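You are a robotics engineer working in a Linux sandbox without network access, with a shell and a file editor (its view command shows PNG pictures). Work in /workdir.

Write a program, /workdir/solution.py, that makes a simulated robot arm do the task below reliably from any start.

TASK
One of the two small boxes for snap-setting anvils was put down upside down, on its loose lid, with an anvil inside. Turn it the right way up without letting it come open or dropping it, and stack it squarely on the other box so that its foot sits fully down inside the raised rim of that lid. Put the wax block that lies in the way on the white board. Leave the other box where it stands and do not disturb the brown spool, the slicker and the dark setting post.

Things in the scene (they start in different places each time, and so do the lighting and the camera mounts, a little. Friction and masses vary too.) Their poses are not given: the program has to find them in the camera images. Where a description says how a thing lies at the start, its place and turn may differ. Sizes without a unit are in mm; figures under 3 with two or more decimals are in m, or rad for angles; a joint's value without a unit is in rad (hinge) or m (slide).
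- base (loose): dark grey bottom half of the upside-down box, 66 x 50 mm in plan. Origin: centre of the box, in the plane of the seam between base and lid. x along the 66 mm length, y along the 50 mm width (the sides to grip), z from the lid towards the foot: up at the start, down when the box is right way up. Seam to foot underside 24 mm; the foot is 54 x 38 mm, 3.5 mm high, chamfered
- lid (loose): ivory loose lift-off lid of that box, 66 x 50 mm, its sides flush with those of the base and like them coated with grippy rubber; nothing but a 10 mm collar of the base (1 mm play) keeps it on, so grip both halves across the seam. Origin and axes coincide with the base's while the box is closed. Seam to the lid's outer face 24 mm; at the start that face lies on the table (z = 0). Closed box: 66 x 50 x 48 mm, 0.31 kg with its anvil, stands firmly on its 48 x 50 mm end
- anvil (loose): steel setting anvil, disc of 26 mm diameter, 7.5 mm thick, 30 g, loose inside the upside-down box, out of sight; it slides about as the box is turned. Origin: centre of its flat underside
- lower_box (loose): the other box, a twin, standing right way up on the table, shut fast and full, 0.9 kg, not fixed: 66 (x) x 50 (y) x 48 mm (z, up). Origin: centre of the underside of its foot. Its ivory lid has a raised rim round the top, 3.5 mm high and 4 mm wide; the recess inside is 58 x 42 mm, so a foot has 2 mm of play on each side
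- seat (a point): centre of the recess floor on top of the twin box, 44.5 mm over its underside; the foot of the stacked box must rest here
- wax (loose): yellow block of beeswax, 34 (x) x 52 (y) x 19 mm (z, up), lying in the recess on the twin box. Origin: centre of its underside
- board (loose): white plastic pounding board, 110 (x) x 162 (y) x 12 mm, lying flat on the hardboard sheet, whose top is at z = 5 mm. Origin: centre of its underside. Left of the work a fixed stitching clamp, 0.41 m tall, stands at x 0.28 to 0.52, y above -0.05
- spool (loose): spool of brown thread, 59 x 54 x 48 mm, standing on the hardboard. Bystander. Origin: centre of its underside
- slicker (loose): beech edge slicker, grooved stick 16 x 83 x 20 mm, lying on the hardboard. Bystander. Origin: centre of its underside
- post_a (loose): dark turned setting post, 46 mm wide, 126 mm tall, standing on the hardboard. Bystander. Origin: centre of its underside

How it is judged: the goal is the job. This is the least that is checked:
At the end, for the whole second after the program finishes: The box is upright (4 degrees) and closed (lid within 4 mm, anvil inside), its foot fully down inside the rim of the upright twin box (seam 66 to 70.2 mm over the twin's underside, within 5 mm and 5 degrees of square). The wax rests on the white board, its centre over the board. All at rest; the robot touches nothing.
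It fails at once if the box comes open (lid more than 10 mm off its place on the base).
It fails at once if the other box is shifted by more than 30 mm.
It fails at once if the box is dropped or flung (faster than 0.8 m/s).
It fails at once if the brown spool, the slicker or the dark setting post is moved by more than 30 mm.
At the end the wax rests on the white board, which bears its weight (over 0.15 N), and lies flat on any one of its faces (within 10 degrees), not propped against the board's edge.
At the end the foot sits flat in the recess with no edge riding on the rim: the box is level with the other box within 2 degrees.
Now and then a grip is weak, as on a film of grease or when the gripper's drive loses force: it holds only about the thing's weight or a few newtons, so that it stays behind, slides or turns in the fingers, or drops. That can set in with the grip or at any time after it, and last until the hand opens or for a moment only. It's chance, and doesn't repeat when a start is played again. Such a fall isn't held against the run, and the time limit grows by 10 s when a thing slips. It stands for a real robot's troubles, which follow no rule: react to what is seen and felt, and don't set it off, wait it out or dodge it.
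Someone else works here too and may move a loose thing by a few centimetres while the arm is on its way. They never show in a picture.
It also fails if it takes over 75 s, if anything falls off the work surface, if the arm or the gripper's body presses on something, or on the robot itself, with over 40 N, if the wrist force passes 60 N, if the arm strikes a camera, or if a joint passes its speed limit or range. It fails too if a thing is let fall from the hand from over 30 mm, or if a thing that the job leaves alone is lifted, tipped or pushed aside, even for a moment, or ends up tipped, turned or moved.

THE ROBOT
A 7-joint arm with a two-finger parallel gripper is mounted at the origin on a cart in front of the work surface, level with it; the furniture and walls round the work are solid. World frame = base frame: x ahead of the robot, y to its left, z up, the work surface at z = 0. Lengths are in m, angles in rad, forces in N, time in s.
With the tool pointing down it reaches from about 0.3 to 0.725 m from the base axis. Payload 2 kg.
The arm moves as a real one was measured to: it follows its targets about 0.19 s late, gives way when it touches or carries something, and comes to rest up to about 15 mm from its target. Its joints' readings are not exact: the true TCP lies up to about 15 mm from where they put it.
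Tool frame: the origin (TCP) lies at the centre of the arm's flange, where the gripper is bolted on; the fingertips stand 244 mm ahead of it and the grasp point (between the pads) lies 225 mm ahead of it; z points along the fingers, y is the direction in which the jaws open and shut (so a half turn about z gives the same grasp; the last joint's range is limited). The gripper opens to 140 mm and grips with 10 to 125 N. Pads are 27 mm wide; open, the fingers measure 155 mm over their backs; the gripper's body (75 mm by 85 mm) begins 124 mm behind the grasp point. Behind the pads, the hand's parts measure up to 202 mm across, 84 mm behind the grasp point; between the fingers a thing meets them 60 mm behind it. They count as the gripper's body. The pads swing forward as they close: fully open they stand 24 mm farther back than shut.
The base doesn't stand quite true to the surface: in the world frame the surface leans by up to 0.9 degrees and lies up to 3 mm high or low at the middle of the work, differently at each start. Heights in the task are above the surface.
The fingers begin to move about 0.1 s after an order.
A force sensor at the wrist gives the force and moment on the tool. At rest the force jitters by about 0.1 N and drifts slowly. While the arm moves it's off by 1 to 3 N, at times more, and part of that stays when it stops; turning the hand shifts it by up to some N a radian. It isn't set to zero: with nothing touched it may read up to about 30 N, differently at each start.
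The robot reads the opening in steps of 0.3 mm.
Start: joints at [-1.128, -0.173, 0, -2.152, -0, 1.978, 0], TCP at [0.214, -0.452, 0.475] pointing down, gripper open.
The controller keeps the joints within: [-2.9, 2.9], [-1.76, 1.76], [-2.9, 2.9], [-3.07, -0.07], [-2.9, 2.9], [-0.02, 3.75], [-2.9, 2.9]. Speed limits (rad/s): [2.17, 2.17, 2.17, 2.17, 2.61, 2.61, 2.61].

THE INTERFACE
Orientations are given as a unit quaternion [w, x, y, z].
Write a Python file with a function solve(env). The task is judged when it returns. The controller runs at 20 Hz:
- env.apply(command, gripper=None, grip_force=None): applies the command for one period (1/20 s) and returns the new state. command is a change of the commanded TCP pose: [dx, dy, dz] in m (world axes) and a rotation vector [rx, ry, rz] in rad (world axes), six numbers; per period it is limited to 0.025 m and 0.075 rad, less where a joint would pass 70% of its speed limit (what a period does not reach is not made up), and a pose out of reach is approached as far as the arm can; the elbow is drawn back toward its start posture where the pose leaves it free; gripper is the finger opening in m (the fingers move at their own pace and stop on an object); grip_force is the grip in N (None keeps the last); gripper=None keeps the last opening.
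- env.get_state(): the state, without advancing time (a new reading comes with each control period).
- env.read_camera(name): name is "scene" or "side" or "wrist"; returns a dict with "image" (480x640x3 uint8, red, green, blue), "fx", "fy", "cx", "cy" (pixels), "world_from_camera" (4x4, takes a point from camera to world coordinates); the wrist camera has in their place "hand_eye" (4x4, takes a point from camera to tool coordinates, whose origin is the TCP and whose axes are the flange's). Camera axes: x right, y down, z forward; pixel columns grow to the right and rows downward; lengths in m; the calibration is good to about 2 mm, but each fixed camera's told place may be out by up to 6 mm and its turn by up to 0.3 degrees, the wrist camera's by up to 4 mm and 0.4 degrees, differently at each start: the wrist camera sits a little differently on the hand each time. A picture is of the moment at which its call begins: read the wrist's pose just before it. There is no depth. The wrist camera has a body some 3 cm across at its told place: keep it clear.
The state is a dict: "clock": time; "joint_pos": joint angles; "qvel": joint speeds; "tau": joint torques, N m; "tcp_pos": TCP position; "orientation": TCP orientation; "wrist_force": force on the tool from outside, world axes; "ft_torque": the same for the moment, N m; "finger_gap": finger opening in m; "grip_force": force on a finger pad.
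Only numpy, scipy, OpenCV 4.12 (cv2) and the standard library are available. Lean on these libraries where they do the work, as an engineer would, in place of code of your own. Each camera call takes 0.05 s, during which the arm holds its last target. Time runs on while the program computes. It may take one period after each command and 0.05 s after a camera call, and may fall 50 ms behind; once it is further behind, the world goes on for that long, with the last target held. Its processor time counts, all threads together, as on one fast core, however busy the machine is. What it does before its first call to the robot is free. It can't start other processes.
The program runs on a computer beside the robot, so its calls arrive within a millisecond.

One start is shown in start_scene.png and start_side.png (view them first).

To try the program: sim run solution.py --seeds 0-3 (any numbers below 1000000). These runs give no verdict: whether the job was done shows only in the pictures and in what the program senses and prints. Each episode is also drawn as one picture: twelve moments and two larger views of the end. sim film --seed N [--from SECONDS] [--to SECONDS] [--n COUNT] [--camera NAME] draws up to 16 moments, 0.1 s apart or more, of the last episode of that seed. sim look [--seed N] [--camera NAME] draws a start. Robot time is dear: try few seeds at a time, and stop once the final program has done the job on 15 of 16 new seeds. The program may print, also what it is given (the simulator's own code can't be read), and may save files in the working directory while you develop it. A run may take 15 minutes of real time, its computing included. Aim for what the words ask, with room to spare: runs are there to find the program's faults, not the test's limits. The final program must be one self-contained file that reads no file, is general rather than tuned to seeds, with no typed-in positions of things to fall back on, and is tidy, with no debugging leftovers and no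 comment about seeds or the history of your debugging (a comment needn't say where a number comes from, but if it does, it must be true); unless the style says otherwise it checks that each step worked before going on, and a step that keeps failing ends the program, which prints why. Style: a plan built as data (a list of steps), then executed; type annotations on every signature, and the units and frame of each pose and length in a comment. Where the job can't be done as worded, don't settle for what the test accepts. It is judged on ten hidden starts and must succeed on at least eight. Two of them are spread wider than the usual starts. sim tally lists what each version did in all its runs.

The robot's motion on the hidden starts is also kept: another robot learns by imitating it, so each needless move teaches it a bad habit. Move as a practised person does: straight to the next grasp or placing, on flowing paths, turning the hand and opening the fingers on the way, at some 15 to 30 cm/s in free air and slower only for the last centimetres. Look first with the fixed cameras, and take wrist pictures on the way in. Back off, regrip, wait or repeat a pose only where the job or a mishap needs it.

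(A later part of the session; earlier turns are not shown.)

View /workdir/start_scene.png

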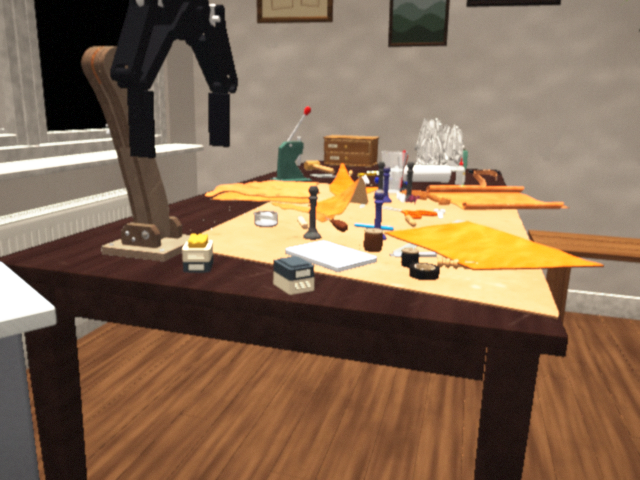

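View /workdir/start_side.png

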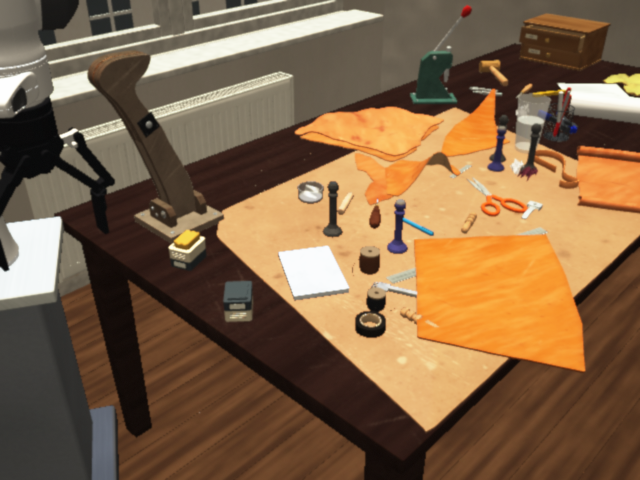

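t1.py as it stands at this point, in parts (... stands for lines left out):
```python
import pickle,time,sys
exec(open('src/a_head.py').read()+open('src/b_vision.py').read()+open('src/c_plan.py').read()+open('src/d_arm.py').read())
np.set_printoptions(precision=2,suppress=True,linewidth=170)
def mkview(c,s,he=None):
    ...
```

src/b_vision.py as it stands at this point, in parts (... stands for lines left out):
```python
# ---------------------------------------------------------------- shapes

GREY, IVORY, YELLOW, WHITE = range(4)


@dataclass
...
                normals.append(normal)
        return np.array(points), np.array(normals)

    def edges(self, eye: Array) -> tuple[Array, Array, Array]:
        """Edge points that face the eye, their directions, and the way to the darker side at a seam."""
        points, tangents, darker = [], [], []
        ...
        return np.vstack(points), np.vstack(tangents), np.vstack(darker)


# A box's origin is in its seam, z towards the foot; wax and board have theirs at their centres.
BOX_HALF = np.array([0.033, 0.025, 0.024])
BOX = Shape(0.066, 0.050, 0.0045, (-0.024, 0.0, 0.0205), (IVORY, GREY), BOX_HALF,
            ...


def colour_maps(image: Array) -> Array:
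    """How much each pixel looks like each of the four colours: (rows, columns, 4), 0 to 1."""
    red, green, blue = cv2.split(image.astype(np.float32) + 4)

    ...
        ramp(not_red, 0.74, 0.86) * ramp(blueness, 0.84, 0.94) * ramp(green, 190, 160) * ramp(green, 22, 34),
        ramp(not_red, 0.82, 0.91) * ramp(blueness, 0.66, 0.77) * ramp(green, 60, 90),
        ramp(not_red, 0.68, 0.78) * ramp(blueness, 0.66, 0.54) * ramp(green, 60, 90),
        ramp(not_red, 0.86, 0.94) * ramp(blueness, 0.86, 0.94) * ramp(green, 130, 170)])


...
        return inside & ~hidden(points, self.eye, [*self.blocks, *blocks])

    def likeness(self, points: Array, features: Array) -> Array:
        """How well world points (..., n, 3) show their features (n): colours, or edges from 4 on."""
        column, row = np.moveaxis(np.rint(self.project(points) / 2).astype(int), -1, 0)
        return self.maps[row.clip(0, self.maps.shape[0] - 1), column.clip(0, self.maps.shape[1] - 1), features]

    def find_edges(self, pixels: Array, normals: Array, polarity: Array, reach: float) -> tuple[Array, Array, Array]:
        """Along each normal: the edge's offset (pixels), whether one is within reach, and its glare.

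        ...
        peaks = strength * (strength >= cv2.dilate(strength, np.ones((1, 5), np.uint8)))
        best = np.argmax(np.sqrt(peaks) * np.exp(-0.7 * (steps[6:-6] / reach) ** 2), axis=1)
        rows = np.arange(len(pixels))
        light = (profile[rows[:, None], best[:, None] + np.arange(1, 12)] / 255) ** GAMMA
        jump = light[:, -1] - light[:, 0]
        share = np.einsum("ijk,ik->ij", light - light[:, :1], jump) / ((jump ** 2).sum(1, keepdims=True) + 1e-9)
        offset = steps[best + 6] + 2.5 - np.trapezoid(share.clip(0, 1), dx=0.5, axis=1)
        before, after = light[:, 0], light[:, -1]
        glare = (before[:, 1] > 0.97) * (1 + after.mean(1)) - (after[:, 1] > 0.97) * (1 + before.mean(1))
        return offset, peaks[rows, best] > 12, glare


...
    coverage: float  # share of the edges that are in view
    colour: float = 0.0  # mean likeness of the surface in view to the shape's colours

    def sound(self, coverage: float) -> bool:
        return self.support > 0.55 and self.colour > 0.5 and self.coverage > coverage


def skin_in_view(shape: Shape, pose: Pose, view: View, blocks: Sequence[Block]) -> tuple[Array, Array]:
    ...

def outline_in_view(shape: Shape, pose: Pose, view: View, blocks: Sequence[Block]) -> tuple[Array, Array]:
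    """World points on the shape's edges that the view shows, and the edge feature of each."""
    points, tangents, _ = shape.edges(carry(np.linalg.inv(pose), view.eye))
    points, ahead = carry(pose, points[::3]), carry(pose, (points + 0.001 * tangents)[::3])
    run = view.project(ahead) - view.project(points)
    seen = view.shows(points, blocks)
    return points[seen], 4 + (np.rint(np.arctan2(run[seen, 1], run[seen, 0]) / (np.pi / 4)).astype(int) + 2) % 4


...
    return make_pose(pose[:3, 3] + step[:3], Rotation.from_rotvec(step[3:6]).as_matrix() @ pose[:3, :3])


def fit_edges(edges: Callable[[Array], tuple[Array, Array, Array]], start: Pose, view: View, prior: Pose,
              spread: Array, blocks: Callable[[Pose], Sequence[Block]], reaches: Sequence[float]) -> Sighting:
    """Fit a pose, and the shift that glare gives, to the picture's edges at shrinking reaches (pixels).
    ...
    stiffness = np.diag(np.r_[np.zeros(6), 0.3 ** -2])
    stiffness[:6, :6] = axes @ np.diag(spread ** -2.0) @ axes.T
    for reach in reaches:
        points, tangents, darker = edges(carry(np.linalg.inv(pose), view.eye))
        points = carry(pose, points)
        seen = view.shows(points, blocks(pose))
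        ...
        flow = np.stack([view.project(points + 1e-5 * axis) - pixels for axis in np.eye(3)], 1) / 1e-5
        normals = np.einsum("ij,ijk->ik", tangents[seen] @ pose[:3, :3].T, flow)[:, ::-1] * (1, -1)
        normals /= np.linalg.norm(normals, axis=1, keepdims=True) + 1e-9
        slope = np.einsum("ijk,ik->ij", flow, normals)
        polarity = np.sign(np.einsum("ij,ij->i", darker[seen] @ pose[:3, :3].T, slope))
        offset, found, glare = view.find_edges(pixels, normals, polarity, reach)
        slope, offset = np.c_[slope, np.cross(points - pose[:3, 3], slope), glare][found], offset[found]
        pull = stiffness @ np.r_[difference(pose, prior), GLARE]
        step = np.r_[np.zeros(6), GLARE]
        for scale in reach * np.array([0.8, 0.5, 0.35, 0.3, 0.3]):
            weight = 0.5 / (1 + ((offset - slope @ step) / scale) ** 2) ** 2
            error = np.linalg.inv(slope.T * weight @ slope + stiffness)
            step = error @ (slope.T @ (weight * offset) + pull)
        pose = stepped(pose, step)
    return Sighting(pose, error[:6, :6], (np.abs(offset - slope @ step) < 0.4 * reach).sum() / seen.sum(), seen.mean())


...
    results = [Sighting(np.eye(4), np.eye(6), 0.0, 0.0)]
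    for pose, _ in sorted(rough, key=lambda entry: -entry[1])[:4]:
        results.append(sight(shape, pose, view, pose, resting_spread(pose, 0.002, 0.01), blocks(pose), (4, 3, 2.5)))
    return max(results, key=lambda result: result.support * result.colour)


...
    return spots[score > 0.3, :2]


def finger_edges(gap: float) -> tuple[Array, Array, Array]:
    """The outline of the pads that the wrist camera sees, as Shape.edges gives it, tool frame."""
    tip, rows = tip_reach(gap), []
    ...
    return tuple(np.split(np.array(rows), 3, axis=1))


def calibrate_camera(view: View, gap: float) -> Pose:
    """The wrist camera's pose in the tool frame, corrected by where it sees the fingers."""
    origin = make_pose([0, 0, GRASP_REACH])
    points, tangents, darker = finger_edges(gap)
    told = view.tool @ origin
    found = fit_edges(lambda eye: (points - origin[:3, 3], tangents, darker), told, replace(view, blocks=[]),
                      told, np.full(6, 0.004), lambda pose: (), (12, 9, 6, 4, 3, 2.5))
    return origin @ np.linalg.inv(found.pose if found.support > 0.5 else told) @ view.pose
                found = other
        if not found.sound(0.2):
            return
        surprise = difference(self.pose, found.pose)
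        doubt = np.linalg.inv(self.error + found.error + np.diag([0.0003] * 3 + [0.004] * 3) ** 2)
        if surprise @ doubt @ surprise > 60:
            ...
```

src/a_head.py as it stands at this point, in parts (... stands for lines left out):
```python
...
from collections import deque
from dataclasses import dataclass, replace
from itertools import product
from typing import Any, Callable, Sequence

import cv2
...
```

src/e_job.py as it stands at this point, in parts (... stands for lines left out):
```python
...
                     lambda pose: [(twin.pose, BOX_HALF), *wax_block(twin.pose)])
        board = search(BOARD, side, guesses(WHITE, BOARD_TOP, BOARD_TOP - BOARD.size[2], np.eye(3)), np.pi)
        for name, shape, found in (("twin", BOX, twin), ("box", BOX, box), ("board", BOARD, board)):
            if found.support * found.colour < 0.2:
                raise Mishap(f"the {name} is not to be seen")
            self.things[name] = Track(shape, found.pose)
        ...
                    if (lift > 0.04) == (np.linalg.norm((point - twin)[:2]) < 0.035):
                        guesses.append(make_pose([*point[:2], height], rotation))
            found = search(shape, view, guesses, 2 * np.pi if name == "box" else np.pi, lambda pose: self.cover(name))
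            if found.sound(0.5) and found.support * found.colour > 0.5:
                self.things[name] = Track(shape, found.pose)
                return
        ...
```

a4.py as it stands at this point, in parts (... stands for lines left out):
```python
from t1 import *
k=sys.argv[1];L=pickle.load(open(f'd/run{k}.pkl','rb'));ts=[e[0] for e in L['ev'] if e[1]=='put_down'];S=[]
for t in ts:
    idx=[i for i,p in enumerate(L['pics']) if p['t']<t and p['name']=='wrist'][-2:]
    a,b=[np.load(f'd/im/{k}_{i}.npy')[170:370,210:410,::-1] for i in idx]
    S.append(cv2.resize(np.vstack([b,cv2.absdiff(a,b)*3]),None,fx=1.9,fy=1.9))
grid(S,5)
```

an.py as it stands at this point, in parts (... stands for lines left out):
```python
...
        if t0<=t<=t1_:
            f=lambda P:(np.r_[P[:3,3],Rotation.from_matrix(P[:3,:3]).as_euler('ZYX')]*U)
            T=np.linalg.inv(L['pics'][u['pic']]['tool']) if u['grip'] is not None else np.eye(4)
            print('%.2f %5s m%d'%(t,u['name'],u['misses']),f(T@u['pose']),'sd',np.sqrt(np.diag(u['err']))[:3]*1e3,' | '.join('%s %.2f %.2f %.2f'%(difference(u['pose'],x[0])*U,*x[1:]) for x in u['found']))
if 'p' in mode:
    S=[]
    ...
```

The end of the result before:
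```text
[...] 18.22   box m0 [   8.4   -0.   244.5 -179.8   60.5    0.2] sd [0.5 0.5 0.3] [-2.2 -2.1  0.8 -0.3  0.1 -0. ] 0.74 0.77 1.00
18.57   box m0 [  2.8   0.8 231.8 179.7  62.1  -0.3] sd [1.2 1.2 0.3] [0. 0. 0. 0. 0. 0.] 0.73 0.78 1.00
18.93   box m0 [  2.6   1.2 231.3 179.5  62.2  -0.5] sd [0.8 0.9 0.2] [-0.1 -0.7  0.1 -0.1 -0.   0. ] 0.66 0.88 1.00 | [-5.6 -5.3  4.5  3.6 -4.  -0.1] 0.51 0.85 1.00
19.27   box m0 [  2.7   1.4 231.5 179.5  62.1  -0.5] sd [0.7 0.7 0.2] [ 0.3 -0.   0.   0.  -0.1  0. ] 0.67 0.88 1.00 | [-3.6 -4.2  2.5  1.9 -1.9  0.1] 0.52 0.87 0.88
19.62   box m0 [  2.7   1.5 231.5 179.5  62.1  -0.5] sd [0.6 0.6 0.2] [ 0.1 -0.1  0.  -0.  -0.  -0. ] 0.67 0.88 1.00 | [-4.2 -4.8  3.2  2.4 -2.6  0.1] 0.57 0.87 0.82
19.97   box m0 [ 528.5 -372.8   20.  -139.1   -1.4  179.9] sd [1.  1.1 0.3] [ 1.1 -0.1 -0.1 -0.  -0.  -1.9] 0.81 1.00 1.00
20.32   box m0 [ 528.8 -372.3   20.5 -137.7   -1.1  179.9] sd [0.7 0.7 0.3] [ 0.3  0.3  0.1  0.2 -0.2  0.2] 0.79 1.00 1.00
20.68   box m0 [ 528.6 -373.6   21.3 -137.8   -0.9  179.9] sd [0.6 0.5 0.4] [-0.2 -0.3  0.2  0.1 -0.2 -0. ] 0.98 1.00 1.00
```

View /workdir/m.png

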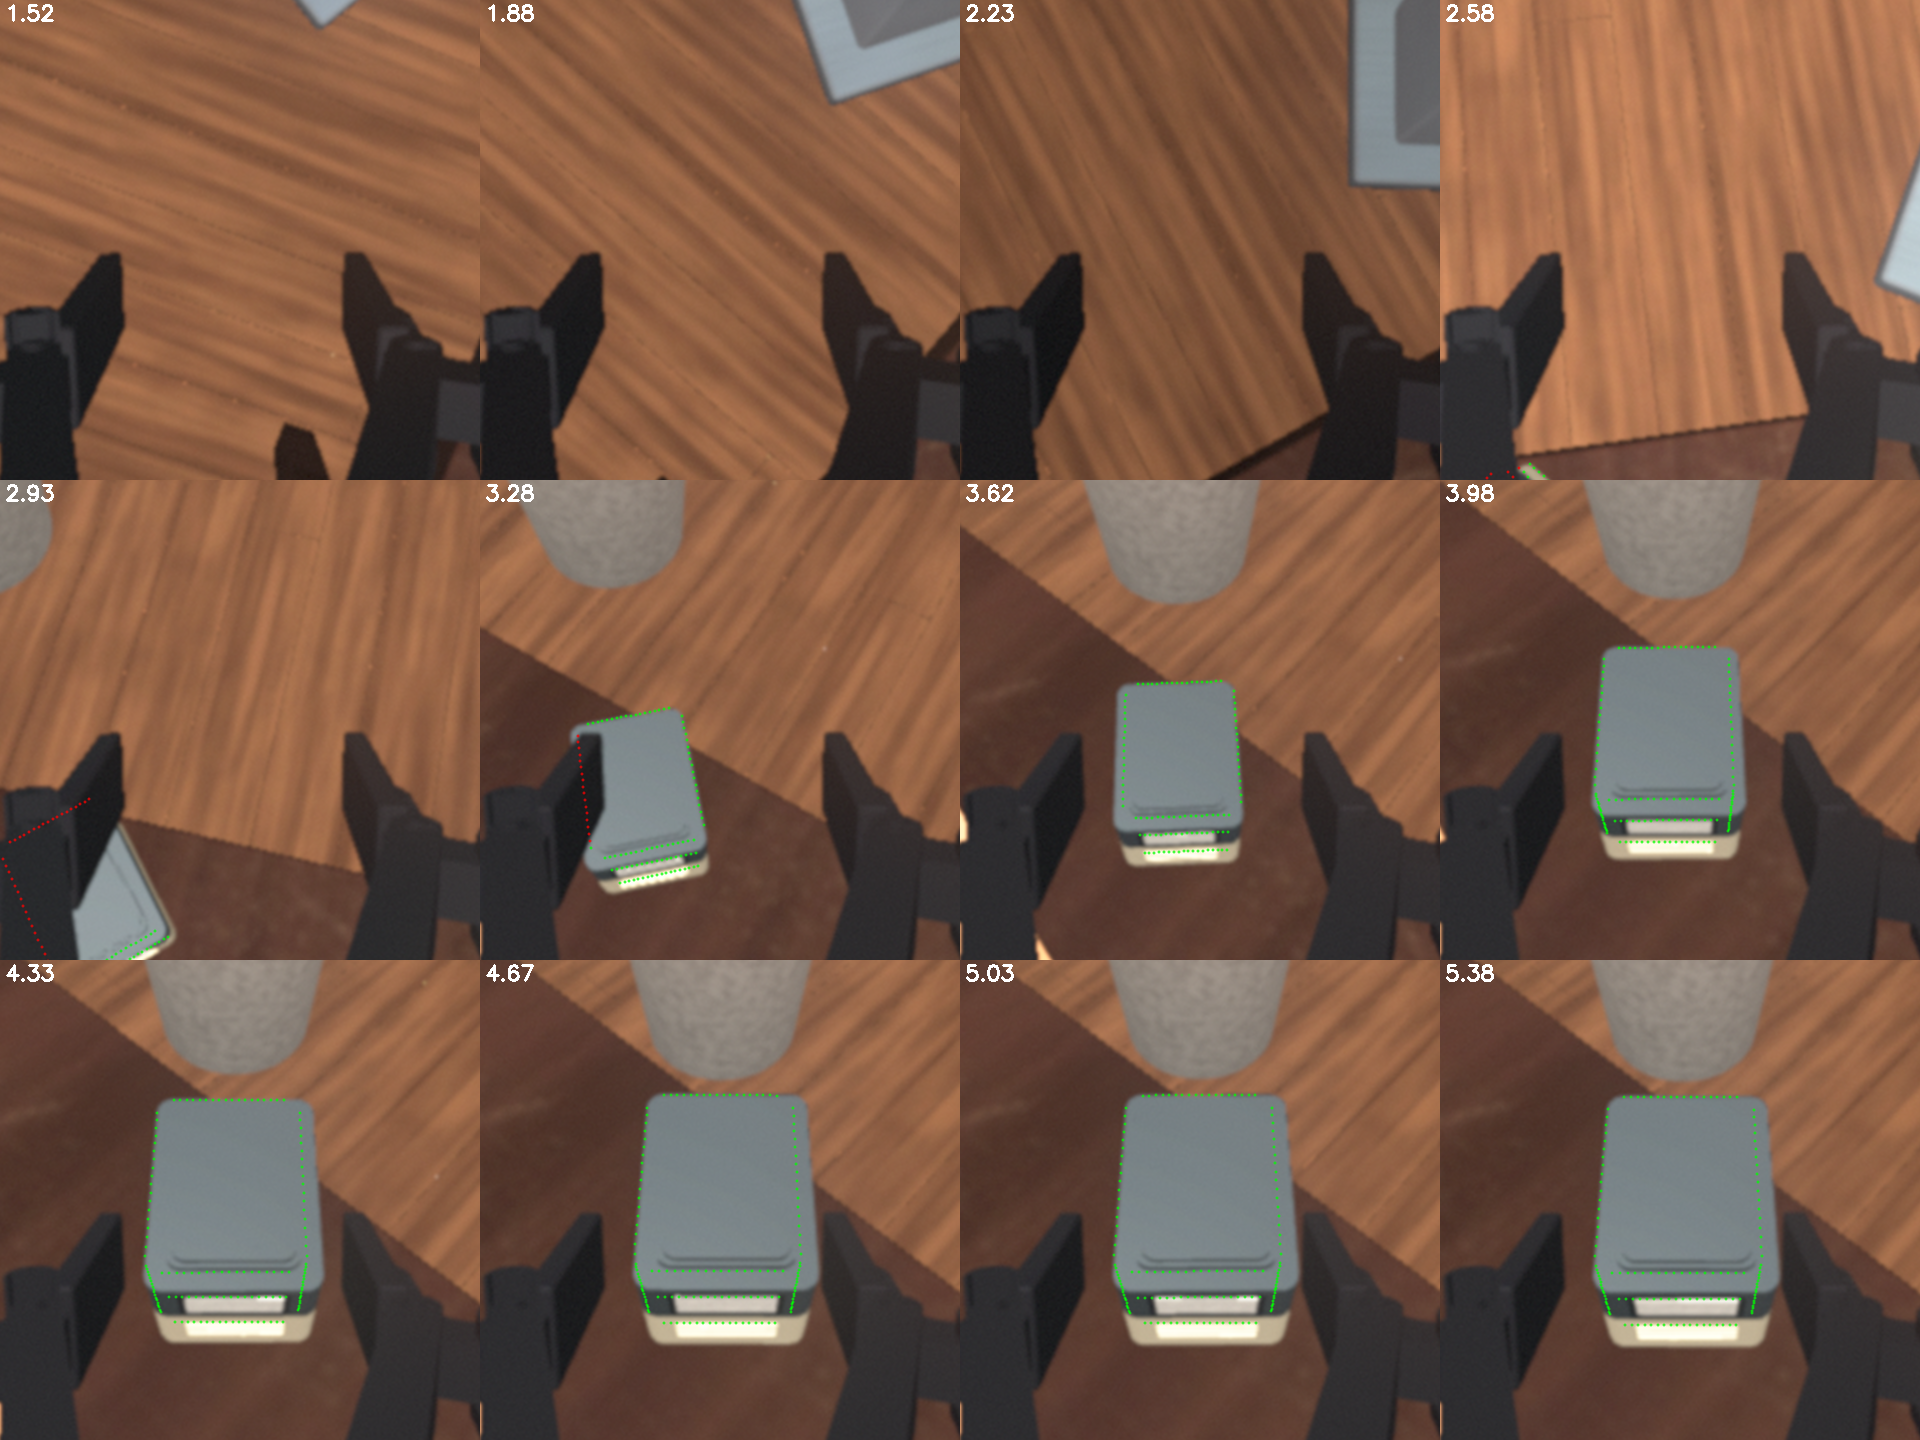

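```bash
cd /workdir; python3 - <<'E'
s=open('src/b_vision.py').read()
s=s.replace("GREY, IVORY, YELLOW, WHITE = range(4)\n",'''GREY, IVORY, YELLOW, WHITE, BLACK = range(5)
OTHER = -1  # beyond an outline: any colour but the one inside it


class Edges(NamedTuple):
    """Points (n, 3; m) on a thing's edges, in its own frame."""
    points: Array
    tangents: Array
    outwards: Array  # a direction that crosses the edge from the first colour to the second
    colours: Array   # (n, 2)
''')
a=s.index('    def edges(');b=s.index("# A box's origin")
s=s[:a]+'''    def edges(self, eye: Array) -> Edges:
        """The outline, creases and seams that show from the eye (own frame)."""
        rows, sight = [], eye / np.linalg.norm(eye)
        front = np.einsum("ij,ij->i", eye - self.ring, self.ring_normals) / np.linalg.norm(eye)
        along = np.cross(UP, self.ring_normals)
        for index, level in enumerate(self.levels):
            outwards, colours = np.tile(UP, (len(front), 1)), np.empty((len(front), 2))
            if index in (0, len(self.levels) - 1):
                end, colour = (UP, self.colours[-1]) if index else (-UP, self.colours[0])
                face = (eye[2] - level) * end[2] / np.linalg.norm(eye)
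                outline = front * face < 0
                seen = (outline | (np.minimum(front, face) > 0.08) & (not self.soft)) & (np.abs(front - 0.04) > 0.04)
                outwards = self.ring_normals + end * np.where(outline, 1, -1)[:, None]
                colours[:, 0], colours[:, 1] = colour, np.where(outline, OTHER, colour)
            else:
                seen, colours[:] = front > 0.15, self.colours[index - 1:index + 1]
            rows.append(np.c_[self.ring + UP * level, along, outwards, colours][seen])
        heights = np.linspace(self.levels[0] + 0.002, self.levels[-1] - 0.002, int(self.half[2] / 0.0012))
        layers = np.array(self.colours)[np.searchsorted(self.levels, heights) - 1]
        for signs in product((-1, 1), repeat=2) if np.hypot(*sight[:2]) > 0.45 else ():
            centre = signs * (self.half[:2] - self.radius)
            spread = np.arccos(min(1.0, self.radius / np.linalg.norm(eye[:2] - centre)))
            for angle in heading(eye[:2] - centre) + np.array([-spread, spread]):
                normal = np.array([np.cos(angle), np.sin(angle)])
                if (normal * signs > 0).all():
                    rows.append([(*(centre + self.radius * normal), height, *UP, *normal, 0, layer, OTHER)
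                                 for height, layer in zip(heights, layers)])
        return Edges(*np.split(np.vstack(rows), [3, 6, 9], axis=1))


'''+s[b:]
s=s.replace("each of the four colours: (rows, columns, 4)","each of the colours: (rows, columns, 5)")
s=s.replace('''ramp(green, 130, 170)])''','''ramp(green, 130, 170),
        ramp(red, 70, 45)])''')
s=s.replace("or edges from 4 on","or edges from 5 on").replace("points[seen], 4 + (","points[seen], 5 + (")
a=s.index('    def find_edges');b=s.index('        light = (profile')
s=s[:a]+'''    def find_edges(self, pixels: Array, normals: Array, colours: Array, reach: float) -> tuple[Array, Array, Array]:
        """Along each normal, the edge between two colours: its offset (pixels), how sure it is, its glare.

        An overexposed face looks larger than it is; glare is the signed share of that shift.
        """
        steps = np.arange(-reach - 3, reach + 3.1, 0.5)
        grid = (pixels[:, None] + steps[:, None] * normals[:, None]).astype(np.float32)
        profile = cv2.remap(self.image, grid, None, cv2.INTER_LINEAR, borderMode=cv2.BORDER_REPLICATE).astype(np.float32)
        strength = np.linalg.norm(profile[:, 8:-4] - profile[:, 4:-8], axis=2)
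        peaks = strength * (strength >= cv2.dilate(strength, np.ones((1, 5), np.uint8)))
        rows, maps = np.arange(len(pixels)), colour_maps(profile)
        first, second = maps[rows, :, colours[:, 0]], maps[rows, :, colours[:, 1]]
        second = np.where(colours[:, 1:] == OTHER, 1 - first * (strength.max(1, keepdims=True) > 0), second)
        fitting = (0.25 + 0.75 * first[:, 2:-10]) * (0.25 + 0.75 * second[:, 10:-2])
        best = np.argmax(np.sqrt(peaks) * fitting * np.exp(-0.7 * (steps[6:-6] / reach) ** 2), axis=1)
'''.replace(" * (strength.max(1, keepdims=True) > 0)","")+s[b:]
s=s.replace("return offset, peaks[rows, best] > 12, glare","return offset, (peaks[rows, best] > 10) * np.sqrt(fitting[rows, best]), glare")
s=s.replace("points, tangents, _ = shape.edges(","points, tangents, _, _ = shape.edges(")
s=s.replace("Callable[[Array], tuple[Array, Array, Array]]","Callable[[Array], Edges]")
s=s.replace("points, tangents, darker = edges(","points, tangents, outwards, colours = edges(")
a=s.index('        slope = np.einsum("ijk,ik->ij"');b=s.index('        pull = stiffness')
s=s[:a]+'''        normals *= np.sign(np.einsum("ij,ijk,ik->i", outwards[seen] @ pose[:3, :3].T, flow, normals))[:, None]
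        slope = np.einsum("ijk,ik->ij", flow, normals)
        offset, sure, glare = view.find_edges(pixels, normals, colours[seen].astype(int), reach)
        slope = np.c_[slope, np.cross(points - pose[:3, 3], slope), glare]
'''+s[b:]
s=s.replace("weight = 0.5 / (1","weight = 0.5 * sure / (1").replace("(np.abs(offset - slope @ step) < 0.4 * reach).sum() / seen.sum(), seen.mean())","float(np.mean(sure * (np.abs(offset - slope @ step) < 0.4 * reach))), seen.mean())")
a=s.index('def finger_edges');b=s.index('def calibrate_camera')
s=s[:a]+'''def finger_edges(gap: float) -> Edges:
    """The outline of the pads that the wrist camera sees, from the grasp point in tool axes."""
    tip, rows = tip_reach(gap) - GRASP_REACH, []
    for side, share in product((-1, 1), np.linspace(0.1, 0.9, 14)):
        inner, back = side * gap / 2, tip - 0.04 * share
        rows += [(PAD[0] / 2, inner, back, 0, 0, 1, 1, -side, 0, BLACK, OTHER),
                 (PAD[0] * (share - 0.5), inner, tip, 1, 0, 0, 0, 0, 1, BLACK, OTHER),
                 (-PAD[0] / 2, inner + side * PAD[1] * share, tip, 0, 1, 0, 0, 0, 1, BLACK, OTHER),
                 (-PAD[0] / 2, inner + side * PAD[1], back, 0, 0, 1, 0, side, 0, BLACK, OTHER)]
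    return Edges(*np.split(np.array(rows), [3, 6, 9], axis=1))


'''+s[b:]
s=s.replace("    points, tangents, darker = finger_edges(gap)\n","").replace("lambda eye: (points - origin[:3, 3], tangents, darker)","lambda eye: finger_edges(gap)")
a=s.index('    def _hunt');b=s.index('        surprise = ')
s=s[:a]+'''    def _starts(self, view: View, blocks: Sequence[Block]) -> Iterator[Pose]:
        """Poses to refine from: as predicted, nearer or farther, then moved or slid between the pads."""
        yield self.pose
        sight_line = self.pose[:3, 3] - view.eye
        for share in (-0.05, 0.05):
            yield make_pose(share * sight_line) @ self.pose
        if self.grip is None:
            rough = sweep(self.shape, turned(self.pose, np.array([0, -15, 15]) * DEG), view, 0.06, 0.005, blocks)[0]
            yield sweep(self.shape, turned(rough, np.array([0, -7, 7]) * DEG), view, 0.006, 0.002, blocks)[0]
        else:
            turns = [stepped(self.pose, np.r_[0, 0, 0, angle * DEG * view.tool[:3, 1]]) for angle in range(-36, 37, 12)]
            yield sweep(self.shape, turns, view, 0.024, 0.003, blocks, view.tool[:3, [0, 2]].T)[0]

    def update(self, view: View, blocks: Sequence[Block]) -> None:
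        self.misses += 1
        found = None
        for start in self._starts(view, blocks):
            other = sight(self.shape, start, view, *self._prior(start, view.tool), blocks)
            if found is None or other.coverage > 0.8 * found.coverage and other.quality > found.quality + 0.04:
                found = other
            if found.quality > 0.85 or found.coverage < 0.25:
                break
        if found.quality < 0.55 or found.coverage < 0.25:
            return
'''+s[b:]
s=s.replace('''    def sound(self, coverage: float) -> bool:
        return self.support > 0.55 and self.colour > 0.5 and self.coverage > coverage
''','''    @property
    def quality(self) -> float:
        return self.support * min(self.colour / 0.65, 1.0)
''').replace("key=lambda result: result.support * result.colour","key=lambda result: result.quality")
open('src/b_vision.py','w').write(s)
s=open('src/a_head.py').read().replace("Callable, Sequence","Callable, Iterator, NamedTuple, Sequence");open('src/a_head.py','w').write(s)
s=open('src/e_job.py').read().replace("found.support * found.colour < 0.2","found.quality < 0.25").replace("found.sound(0.5) and found.support * found.colour > 0.5","found.quality > 0.6 and found.coverage > 0.5");open('src/e_job.py','w').write(s)
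E
cat > rp.py <<'E'
from t1 import *
import t1
k=sys.argv[1];t0,t9=map(float,sys.argv[2:4]);n=int(sys.argv[4]) if len(sys.argv)>4 else 1;only=sys.argv[5].split(',') if len(sys.argv)>5 else None
L=pickle.load(open(f'd/run{k}.pkl','rb'));SH=dict(box=BOX,twin=BOX,wax=WAX,board=BOARD);T={};U=np.r_[[1e3]*3,[1/DEG]*3];np.set_printoptions(precision=1)
F=[];_s=t1.sight
def sg(*a,**kw): r=_s(*a,**kw);F.append(r);return r
t1.sight=sg;S=[];last=None
for i,p in enumerate(L['pics']):
    if p['name']!='wrist' or p['t']>t9: continue
    v=View(p['image'] if 'image' in p else np.load(f'd/im/{k}_{i}.npy'),p['lens'],p['pose'],p['tool'],p['blocks']);us=[u for u in L['upd'] if u['pic']==i];it=[]
    for u in us:
        tr=T.setdefault(u['name'],Track(SH[u['name']],u['before']))
        if u['grip'] is not None and tr.grip is None: tr.attach(v.tool)
        if u['grip'] is None and tr.grip is not None: tr.detach(v.tool if last is None else last);tr.pose=u['before']
    for tr in T.values(): tr.predict(v.tool)
    for u in us:
        tr=T[u['name']];F.clear();t=time.process_time()
        bl=T['box'].blocks() if u['name']=='twin' and 'box' in T and T['box'].grip is not None else u['blocks']
        tr.update(v,bl);t=time.process_time()-t
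        if only and u['name'] not in only: continue
        it.append((tr.shape,tr.pose,bl));P=tr.pose if tr.grip is None else tr.grip
        if p['t']>=t0: print('%.2f %5s m%d'%(p['t'],u['name'],tr.misses),P[:3,3]*1e3,'%.0fms'%(t*1e3),' | '.join('%s q%.2f v%.2f c%.2f'%((difference(tr.pose,f.pose)*U)[:3 if len(F)>1 else 6],f.quality,f.coverage,f.colour) for f in F))
    if p['t']>=t0 and it:
        im=draw(v,it,2,240,(310,250));cv2.putText(im,'%.2f'%p['t'],(5,20),0,.7,(255,255,255),2);S.append(im)
    last=v.tool
grid(S[::n][:16],4)
E
python3 t1.py | head -32; python3 t5.py | head -8;  python3 rp.py 2 2.5 21 3 box | cut -c1-220
```

View /workdir/m.png

```text
0 0.42 0.05 [1, 6, 2]
    [ 548.7  -450.8    23.93] 79 0.69 0.87 0.93
    [ 448.28 -268.85   23.62] 50 0.82 1.00 0.91
    [648.17   9.51  11.11] 125 0.63 1.00 0.81
1 0.36 0.04 [1, 4, 2]
    [ 474.87 -244.98   23.66] 49 0.71 0.84 0.77
    [ 534.19 -436.92   23.66] 73 0.83 1.00 0.92
    [602.36 -66.84  10.41] 118 0.83 1.00 0.78
2 0.33 0.04 [1, 3, 4]
    [ 543.64 -416.94   23.59] 42 0.77 0.83 0.87
    [ 498.87 -334.35   23.89] 20 0.77 0.93 0.94
    [ 637.32 -149.66   10.6 ] 86 0.83 1.00 0.92
3 0.38 0.04 [1, 5, 3]
    [ 440.99 -237.1    23.73] 39 0.65 0.86 0.76
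    [ 523.58 -443.56   23.18] 61 0.79 1.00 0.95
    [ 683.98 -132.35   10.65] 126 0.50 1.00 0.75
4 0.32 0.04 [1, 3, 2]
    [ 513.76 -375.83   23.65] 33 0.75 0.84 0.67
    [ 492.6  -267.07   23.93] 28 0.63 0.91 0.83
    [605.29 -43.83  10.88] 88 0.82 1.00 0.88
5 0.40 0.04 [1, 6, 2]
    [ 497.53 -212.76   23.8 ] 33 0.73 0.83 0.73
    [ 519.55 -435.54   23.56] 51 0.77 1.00 0.84
    [ 669.06 -102.     11.37] 91 0.63 1.00 0.88
6 0.36 0.05 [1, 4, 2]
    [ 536.94 -406.7    23.73] 40 0.75 0.83 0.88
    [ 428.56 -160.19   23.84] 55 0.79 1.00 0.94
    [ 716.95 -111.24   11.2 ] 112 0.49 1.00 0.77
7 0.29 0.04 [1, 2, 3]
    [ 477.7  -195.7    23.93] 63 0.61 0.84 0.77
    [ 478.8  -322.41   23.78] 58 0.76 1.00 0.91
    [ 635.46 -142.2    10.99] 77 0.90 1.00 0.90
[-1.32  0.42  0.65]
[-0.75 -3.29 -0.03]
[-2.07  0.48 -1.22]
[ 0.85 -0.5   1.12]
[ 1.68 -0.52 -3.57]
[ 4.05  0.25 -2.2 ]
[0.7  0.54 2.45]
[ 0.41 -1.36  0.45]
2.58   box m0 [ 534.6 -450.4   21.7] 28ms [-0.6 -0.   2.6] q0.80 v0.46 c0.63 | [-3.5  1.8 18.3] q0.81 v0.46 c0.64 | [  2.4  -1.9 -13.4] q0.85 v0.47 c0.64
2.93   box m1 [ 534.6 -450.4   21.7] 7ms [0. 0. 0. 0. 0. 0.] q0.00 v0.00 c0.96
3.28   box m0 [ 534.9 -449.5   13.3] 67ms [-0.1 -0.3 -0.8] q0.71 v0.84 c0.98 | [ 0.   0.  -0.1] q0.69 v0.84 c0.98 | [ -4.5 -13.2 -27.4] q0.67 v0.85 c1.00 | [ 2.7  7.9 16. ] q0.75 v0.85 c0.94
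3.62   box m0 [ 537.4 -442.1   24.9] 69ms [0.4 1.9 3.7] q0.74 v1.00 c0.98 | [0.5 2.2 4.2] q0.74 v1.00 c0.98 | [0.4 1.9 3.7] q0.73 v1.00 c0.98 | [0.4 1.8 3.6] q0.78 v1.00 c0.98
3.98   box m0 [ 537.2 -440.    27.2] 12ms [ 0.   0.6  1.1 -0.2  0.   0.1] q0.87 v1.00 c0.99
4.33   box m0 [ 536.8 -438.8   28.1] 14ms [-0.   0.4  0.4 -0.1 -0.1  0.1] q0.88 v1.00 c1.00
4.67   box m0 [ 536.7 -438.5   28.4] 14ms [-0.   0.2  0.3 -0.2 -0.   0.1] q0.88 v1.00 c1.00
5.03   box m0 [ 536.6 -438.4   28.4] 14ms [-0.1  0.1  0.  -0.1 -0.   0.1] q0.88 v1.00 c1.00
5.38   box m0 [ 536.5 -438.3   28.5] 14ms [-0.   0.1  0.2 -0.  -0.   0.1] q0.86 v1.00 c1.00
5.73   box m0 [ 536.5 -438.3   28.5] 15ms [-0.   0.   0.  -0.1  0.   0. ] q0.85 v1.00 c1.00
6.08   box m0 [ 536.4 -438.2   28.5] 14ms [-0.   0.1 -0.  -0.1  0.   0. ] q0.88 v1.00 c1.00
6.42   box m0 [ 536.4 -438.2   28.5] 87ms [-0.  0.  0.] q0.84 v1.00 c1.00 | [-0.   0.   0.1] q0.84 v1.00 c1.00 | [-0. -0.  0.] q0.84 v1.00 c1.00 | [-0.  0.  0.] q0.84 v1.00 c1.00
7.08   box m0 [-12.4  -0.5 234. ] 72ms [-0. -0. -0.] q0.83 v0.76 c0.99 | [-0.  -0.1 -0. ] q0.86 v0.76 c0.99 | [-0.  -0.1 -0. ] q0.83 v0.76 c0.99 | [-0. -0. -0.] q0.83 v0.76 c0.99
8.12   box m0 [-12.4  -0.5 234.1] 9ms [-0.  -0.  -0.1  0.  -0.  -0. ] q0.86 v0.77 c0.99
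8.47   box m0 [-12.4  -0.5 234.1] 8ms [ 0. -0. -0.  0. -0.  0.] q0.86 v0.77 c0.99
8.82   box m0 [-12.4  -0.5 234.1] 70ms [-0. -0. -0.] q0.85 v0.77 c1.00 | [-0.  0. -0.] q0.83 v0.77 c1.00 | [-0.  -0.  -0.1] q0.86 v0.77 c1.00 | [-0. -0. -0.] q0.85 v0.77 c1.00
9.17   box m0 [-12.4  -0.5 234.2] 75ms [-0.  -0.1 -0.1] q0.84 v0.77 c1.00 | [-0. -0. -0.] q0.81 v0.77 c1.00 | [-0.  -0.1 -0.1] q0.85 v0.77 c1.00 | [-0.  -0.1 -0.1] q0.84 v0.77 c1.00
9.52   box m0 [-12.4  -0.5 233.8] 16ms [ 0.   0.1  0.7 -1.2  0.5 -0. ] q0.85 v0.77 c0.93
9.88   box m0 [-12.4  -0.5 233.7] 77ms [-0.1 -0.1  0.4] q0.76 v0.94 c0.93 | [-0.1 -0.   0.7] q0.72 v0.85 c0.91 | [-0.  -0.1  0.8] q0.77 v0.77 c0.91 | [-0.1 -0.1  0.4] q0.76 v0.94 c0.93
10.22   box m0 [-12.5  -0.5 233.7] 74ms [-0.1 -0.1  0.1] q0.69 v0.94 c0.90 | [-0.1 -0.2  0.7] q0.72 v0.94 c0.88 | [-0.  -0.  -0.3] q0.72 v0.77 c0.94 | [-0.1 -0.1  0.1] q0.69 v0.94 c0.90
10.57   box m0 [-12.6  -0.5 233.9] 81ms [ 0.1  0.2 -0.4] q0.79 v0.77 c0.94 | [ 0.2  0.2 -0.4] q0.77 v0.76 c0.94 | [ 0.1  0.3 -0.4] q0.78 v0.77 c0.94 | [ 0.1  0.2 -0.4] q0.79 v0.77 c0.94
10.92   box m0 [-12.7  -0.5 234. ] 76ms [ 0.1  0.2 -0.2] q0.78 v0.76 c0.94 | [ 0.1  0.2 -0.2] q0.78 v0.76 c0.92 | [ 0.2  0.2 -0.2] q0.78 v0.76 c0.92 | [ 0.1  0.2 -0.2] q0.78 v0.76 c0.94
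11.32   box m0 [ 512.6 -381.2   31.1] 77ms [ 0.1  0.1 -0.1] q0.83 v1.00 c0.95 | [ 0.1  0.  -0. ] q0.83 v1.00 c0.95 | [ 0.1  0.1 -0.1] q0.84 v1.00 c0.95 | [ 0.1  0.1 -0.1] q0.83 v1.00 c0.95
11.67   box m0 [ 512.9 -380.9   31.1] 87ms [ 0.2  0.2 -0. ] q0.74 v1.00 c0.96 | [ 0.3  0.4 -0.2] q0.70 v1.00 c0.96 | [ 0.4  0.4 -0.3] q0.75 v1.00 c0.96 | [ 0.2  0.2 -0. ] q0.74 v1.00 c0.96
12.02   box m0 [ 513.7 -381.5   32.3] 86ms [-0.  -0.   0.1] q0.76 v1.00 c0.96 | [-0.  -0.1  0.1] q0.76 v1.00 c0.96 | [-0. -0.  0.] q0.77 v1.00 c0.96 | [-0.  -0.1  0.1] q0.76 v1.00 c0.96
12.38   box m0 [ 516.  -382.3   34.8] 17ms [ 0.  -0.1  0.1 -0.1 -0.1 -0.2] q0.91 v0.88 c1.00
12.72   box m0 [ 518.3 -382.    36.8] 15ms [ 0.  -0.   0.2 -0.1 -0.1  0.1] q0.86 v0.88 c1.00
13.07   box m0 [ 520.7 -381.3   34.5] 72ms [ 0.3  0.4 -0.9] q0.73 v1.00 c0.76 | [ 0.3  0.3 -0.7] q0.73 v1.00 c0.76 | [ 0.4  0.4 -1.1] q0.73 v1.00 c0.73 | [ 0.3  0.4 -1. ] q0.73 v1.00 c0.76
13.42   box m0 [ 520.8 -381.7   34.7] 79ms [ 0. -0.  0.] q0.74 v1.00 c0.91 | [0.  0.  0.4] q0.73 v1.00 c0.91 | [ 0.  -0.1 -0.4] q0.74 v1.00 c0.91 | [ 0. -0.  0.] q0.74 v1.00 c0.91
13.77   box m0 [ 520.8 -381.6   34.6] 82ms [-0.   0.  -0.2] q0.75 v1.00 c0.87 | [-0.   0.1  0.1] q0.74 v1.00 c0.87 | [-0.  -0.  -0.6] q0.74 v1.00 c0.87 | [-0.   0.  -0.2] q0.75 v1.00 c0.87
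14.12   box m0 [ 520.8 -381.7   34.5] 82ms [ 0.1 -0.1 -0.2] q0.80 v1.00 c0.94 | [ 0.1 -0.   0. ] q0.79 v1.00 c0.94 | [ 0.1 -0.1 -0.5] q0.80 v1.00 c0.94 | [ 0.1 -0.1 -0.2] q0.80 v1.00 c0.94
14.47   box m0 [ 520.9 -381.7   34.4] 75ms [ 0.1 -0.1 -0.2] q0.80 v1.00 c0.87 | [ 0.1 -0.   0.1] q0.79 v1.00 c0.87 | [ 0.  -0.1 -0.3] q0.79 v1.00 c0.87 | [ 0.1 -0.1 -0.2] q0.80 v1.00 c0.87
14.82   box m0 [ 520.9 -381.7   34.4] 87ms [ 0.  -0.  -0.3] q0.81 v1.00 c1.00 | [ 0.1 -0.   0.1] q0.80 v1.00 c1.00 | [ 0.  -0.1 -0.4] q0.81 v1.00 c1.00 | [ 0.  -0.  -0.3] q0.81 v1.00 c1.00
15.27   box m0 [  9.4   0.2 246.3] 78ms [ 0.  0. -0.] q0.76 v0.76 c0.96 | [0.  0.  0.1] q0.76 v0.75 c0.96 | [ 0.  -0.  -0.2] q0.76 v0.76 c0.96 | [0.  0.  0.1] q0.76 v0.76 c0.96
15.77   box m0 [  9.3   0.2 246.3] 86ms [-0.   0.   0.1] q0.76 v0.75 c0.96 | [0.  0.  0.2] q0.76 v0.75 c0.96 | [-0.  -0.  -0.1] q0.76 v0.75 c0.96 | [0.  0.  0.1] q0.76 v0.75 c0.96
16.12   box m0 [  9.3   0.2 246.3] 81ms [-0.  0.  0.] q0.76 v0.75 c0.95 | [ 0.  -0.  -0.1] q0.76 v0.75 c0.95 | [-0.  -0.  -0.3] q0.77 v0.75 c0.95 | [0.  0.  0.1] q0.77 v0.75 c0.95
16.47   box m0 [  9.3   0.2 246.3] 76ms [ 0.  -0.  -0.1] q0.75 v0.76 c0.95 | [ 0.  -0.   0.1] q0.74 v0.76 c0.95 | [ 0.  -0.  -0.3] q0.75 v0.75 c0.95 | [ 0. -0. -0.] q0.73 v0.75 c0.95
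16.82   box m0 [  9.3   0.2 246.2] 75ms [-0.  -0.   0.5] q0.80 v0.75 c0.97 | [-0.1 -0.   0.5] q0.82 v0.75 c0.97 | [-0.  -0.   0.3] q0.81 v0.75 c0.97 | [-0.  -0.   0.5] q0.80 v0.75 c0.97
17.18   box m0 [  9.2   0.1 245.8] 86ms [-0.4 -0.5  1.7] q0.84 v0.75 c0.97 | [-0.5 -0.5  1.8] q0.83 v0.75 c0.97 | [-0.4 -0.4  1.5] q0.84 v0.75 c0.97 | [-0.4 -0.5  1.7] q0.84 v0.75 c0.97
17.52   box m0 [  8.9   0.  245.5] 73ms [-1.5 -1.   1.9] q0.72 v0.75 c0.99 | [-1.6 -1.2  2.1] q0.72 v0.75 c0.99 | [-1.5 -1.   1.9] q0.72 v0.75 c0.99 | [-1.6 -1.2  2.1] q0.72 v0.75 c0.99
17.88   box m0 [  8.7  -0.1 245.2] 70ms [-3.5 -4.3  3.1] q0.64 v0.75 c1.00 | [-7.  -8.8  6.7] q0.68 v0.76 c1.00 | [-1.8 -1.9  1.3] q0.65 v0.75 c1.00 | [-10.4 -10.   16.8] q0.36 v0.81 c1.00
18.22   box m0 [  8.5  -0.  244.8] 93ms [-2.  -2.   0.7] q0.79 v0.75 c1.00 | [-2.1 -2.   0.8] q0.80 v0.74 c1.00 | [-1.7 -1.7  0.6] q0.79 v0.75 c1.00 | [-2.  -2.   0.7] q0.80 v0.74 c1.00
18.57   box m0 [  7.9  -0.1 243.8] 90ms [-8.6 -9.2  1.6] q0.72 v0.75 c1.00 | [-8.9 -9.5  1.7] q0.72 v0.75 c1.00 | [-3.3 -3.3  0.7] q0.68 v0.75 c1.00 | [-11.7 -12.1   9. ] q0.41 v0.78 c0.80
18.93   box m0 [  7.3  -0.  242.7] 98ms [-8.1 -8.8  1.3] q0.65 v0.75 c1.00 | [-8.3 -9.   1.3] q0.65 v0.75 c1.00 | [-7.5 -8.1  1.2] q0.65 v0.75 c1.00 | [-14.3 -14.7  11.4] q0.41 v0.71 c0.83
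19.27   box m0 [  6.9   0.  241.8] 70ms [-7.5 -8.   1. ] q0.66 v0.75 c1.00 | [-7.7 -8.3  1.1] q0.65 v0.75 c1.00 | [-7.3 -7.9  1. ] q0.65 v0.75 c1.00 | [-10.8 -11.2   5.5] q0.46 v0.78 c1.00
19.62   box m0 [  6.6   0.1 241.1] 81ms [-6.2 -6.8  0.9] q0.65 v0.75 c1.00 | [-6.7 -7.3  1. ] q0.66 v0.75 c1.00 | [-5.6 -6.   0.8] q0.65 v0.75 c1.00 | [-10.7 -11.    5.8] q0.42 v0.78 c1.00
19.97   box m0 [ 528.6 -372.5   19.9] 84ms [ 1.4  0.2 -0.1] q0.65 v1.00 c1.00 | [-0.6  1.5 -0. ] q0.66 v1.00 c1.00 | [ 1.5 -0.  -0.1] q0.66 v1.00 c1.00 | [ 5.6 -4.4 -0.4] q0.48 v0.94 c0.88
20.32   box m0 [ 528.8 -372.4   20.6] 76ms [0.1 0.  0.1] q0.74 v1.00 c1.00 | [0.1 0.  0.1] q0.74 v1.00 c1.00 | [0.1 0.1 0.1] q0.75 v1.00 c1.00 | [0.1 0.  0.1] q0.74 v1.00 c1.00
20.68   box m0 [ 528.6 -373.6   21.3] 15ms [-0.2 -0.2  0.2  0.1 -0.2  0. ] q0.89 v1.00 c1.00
```

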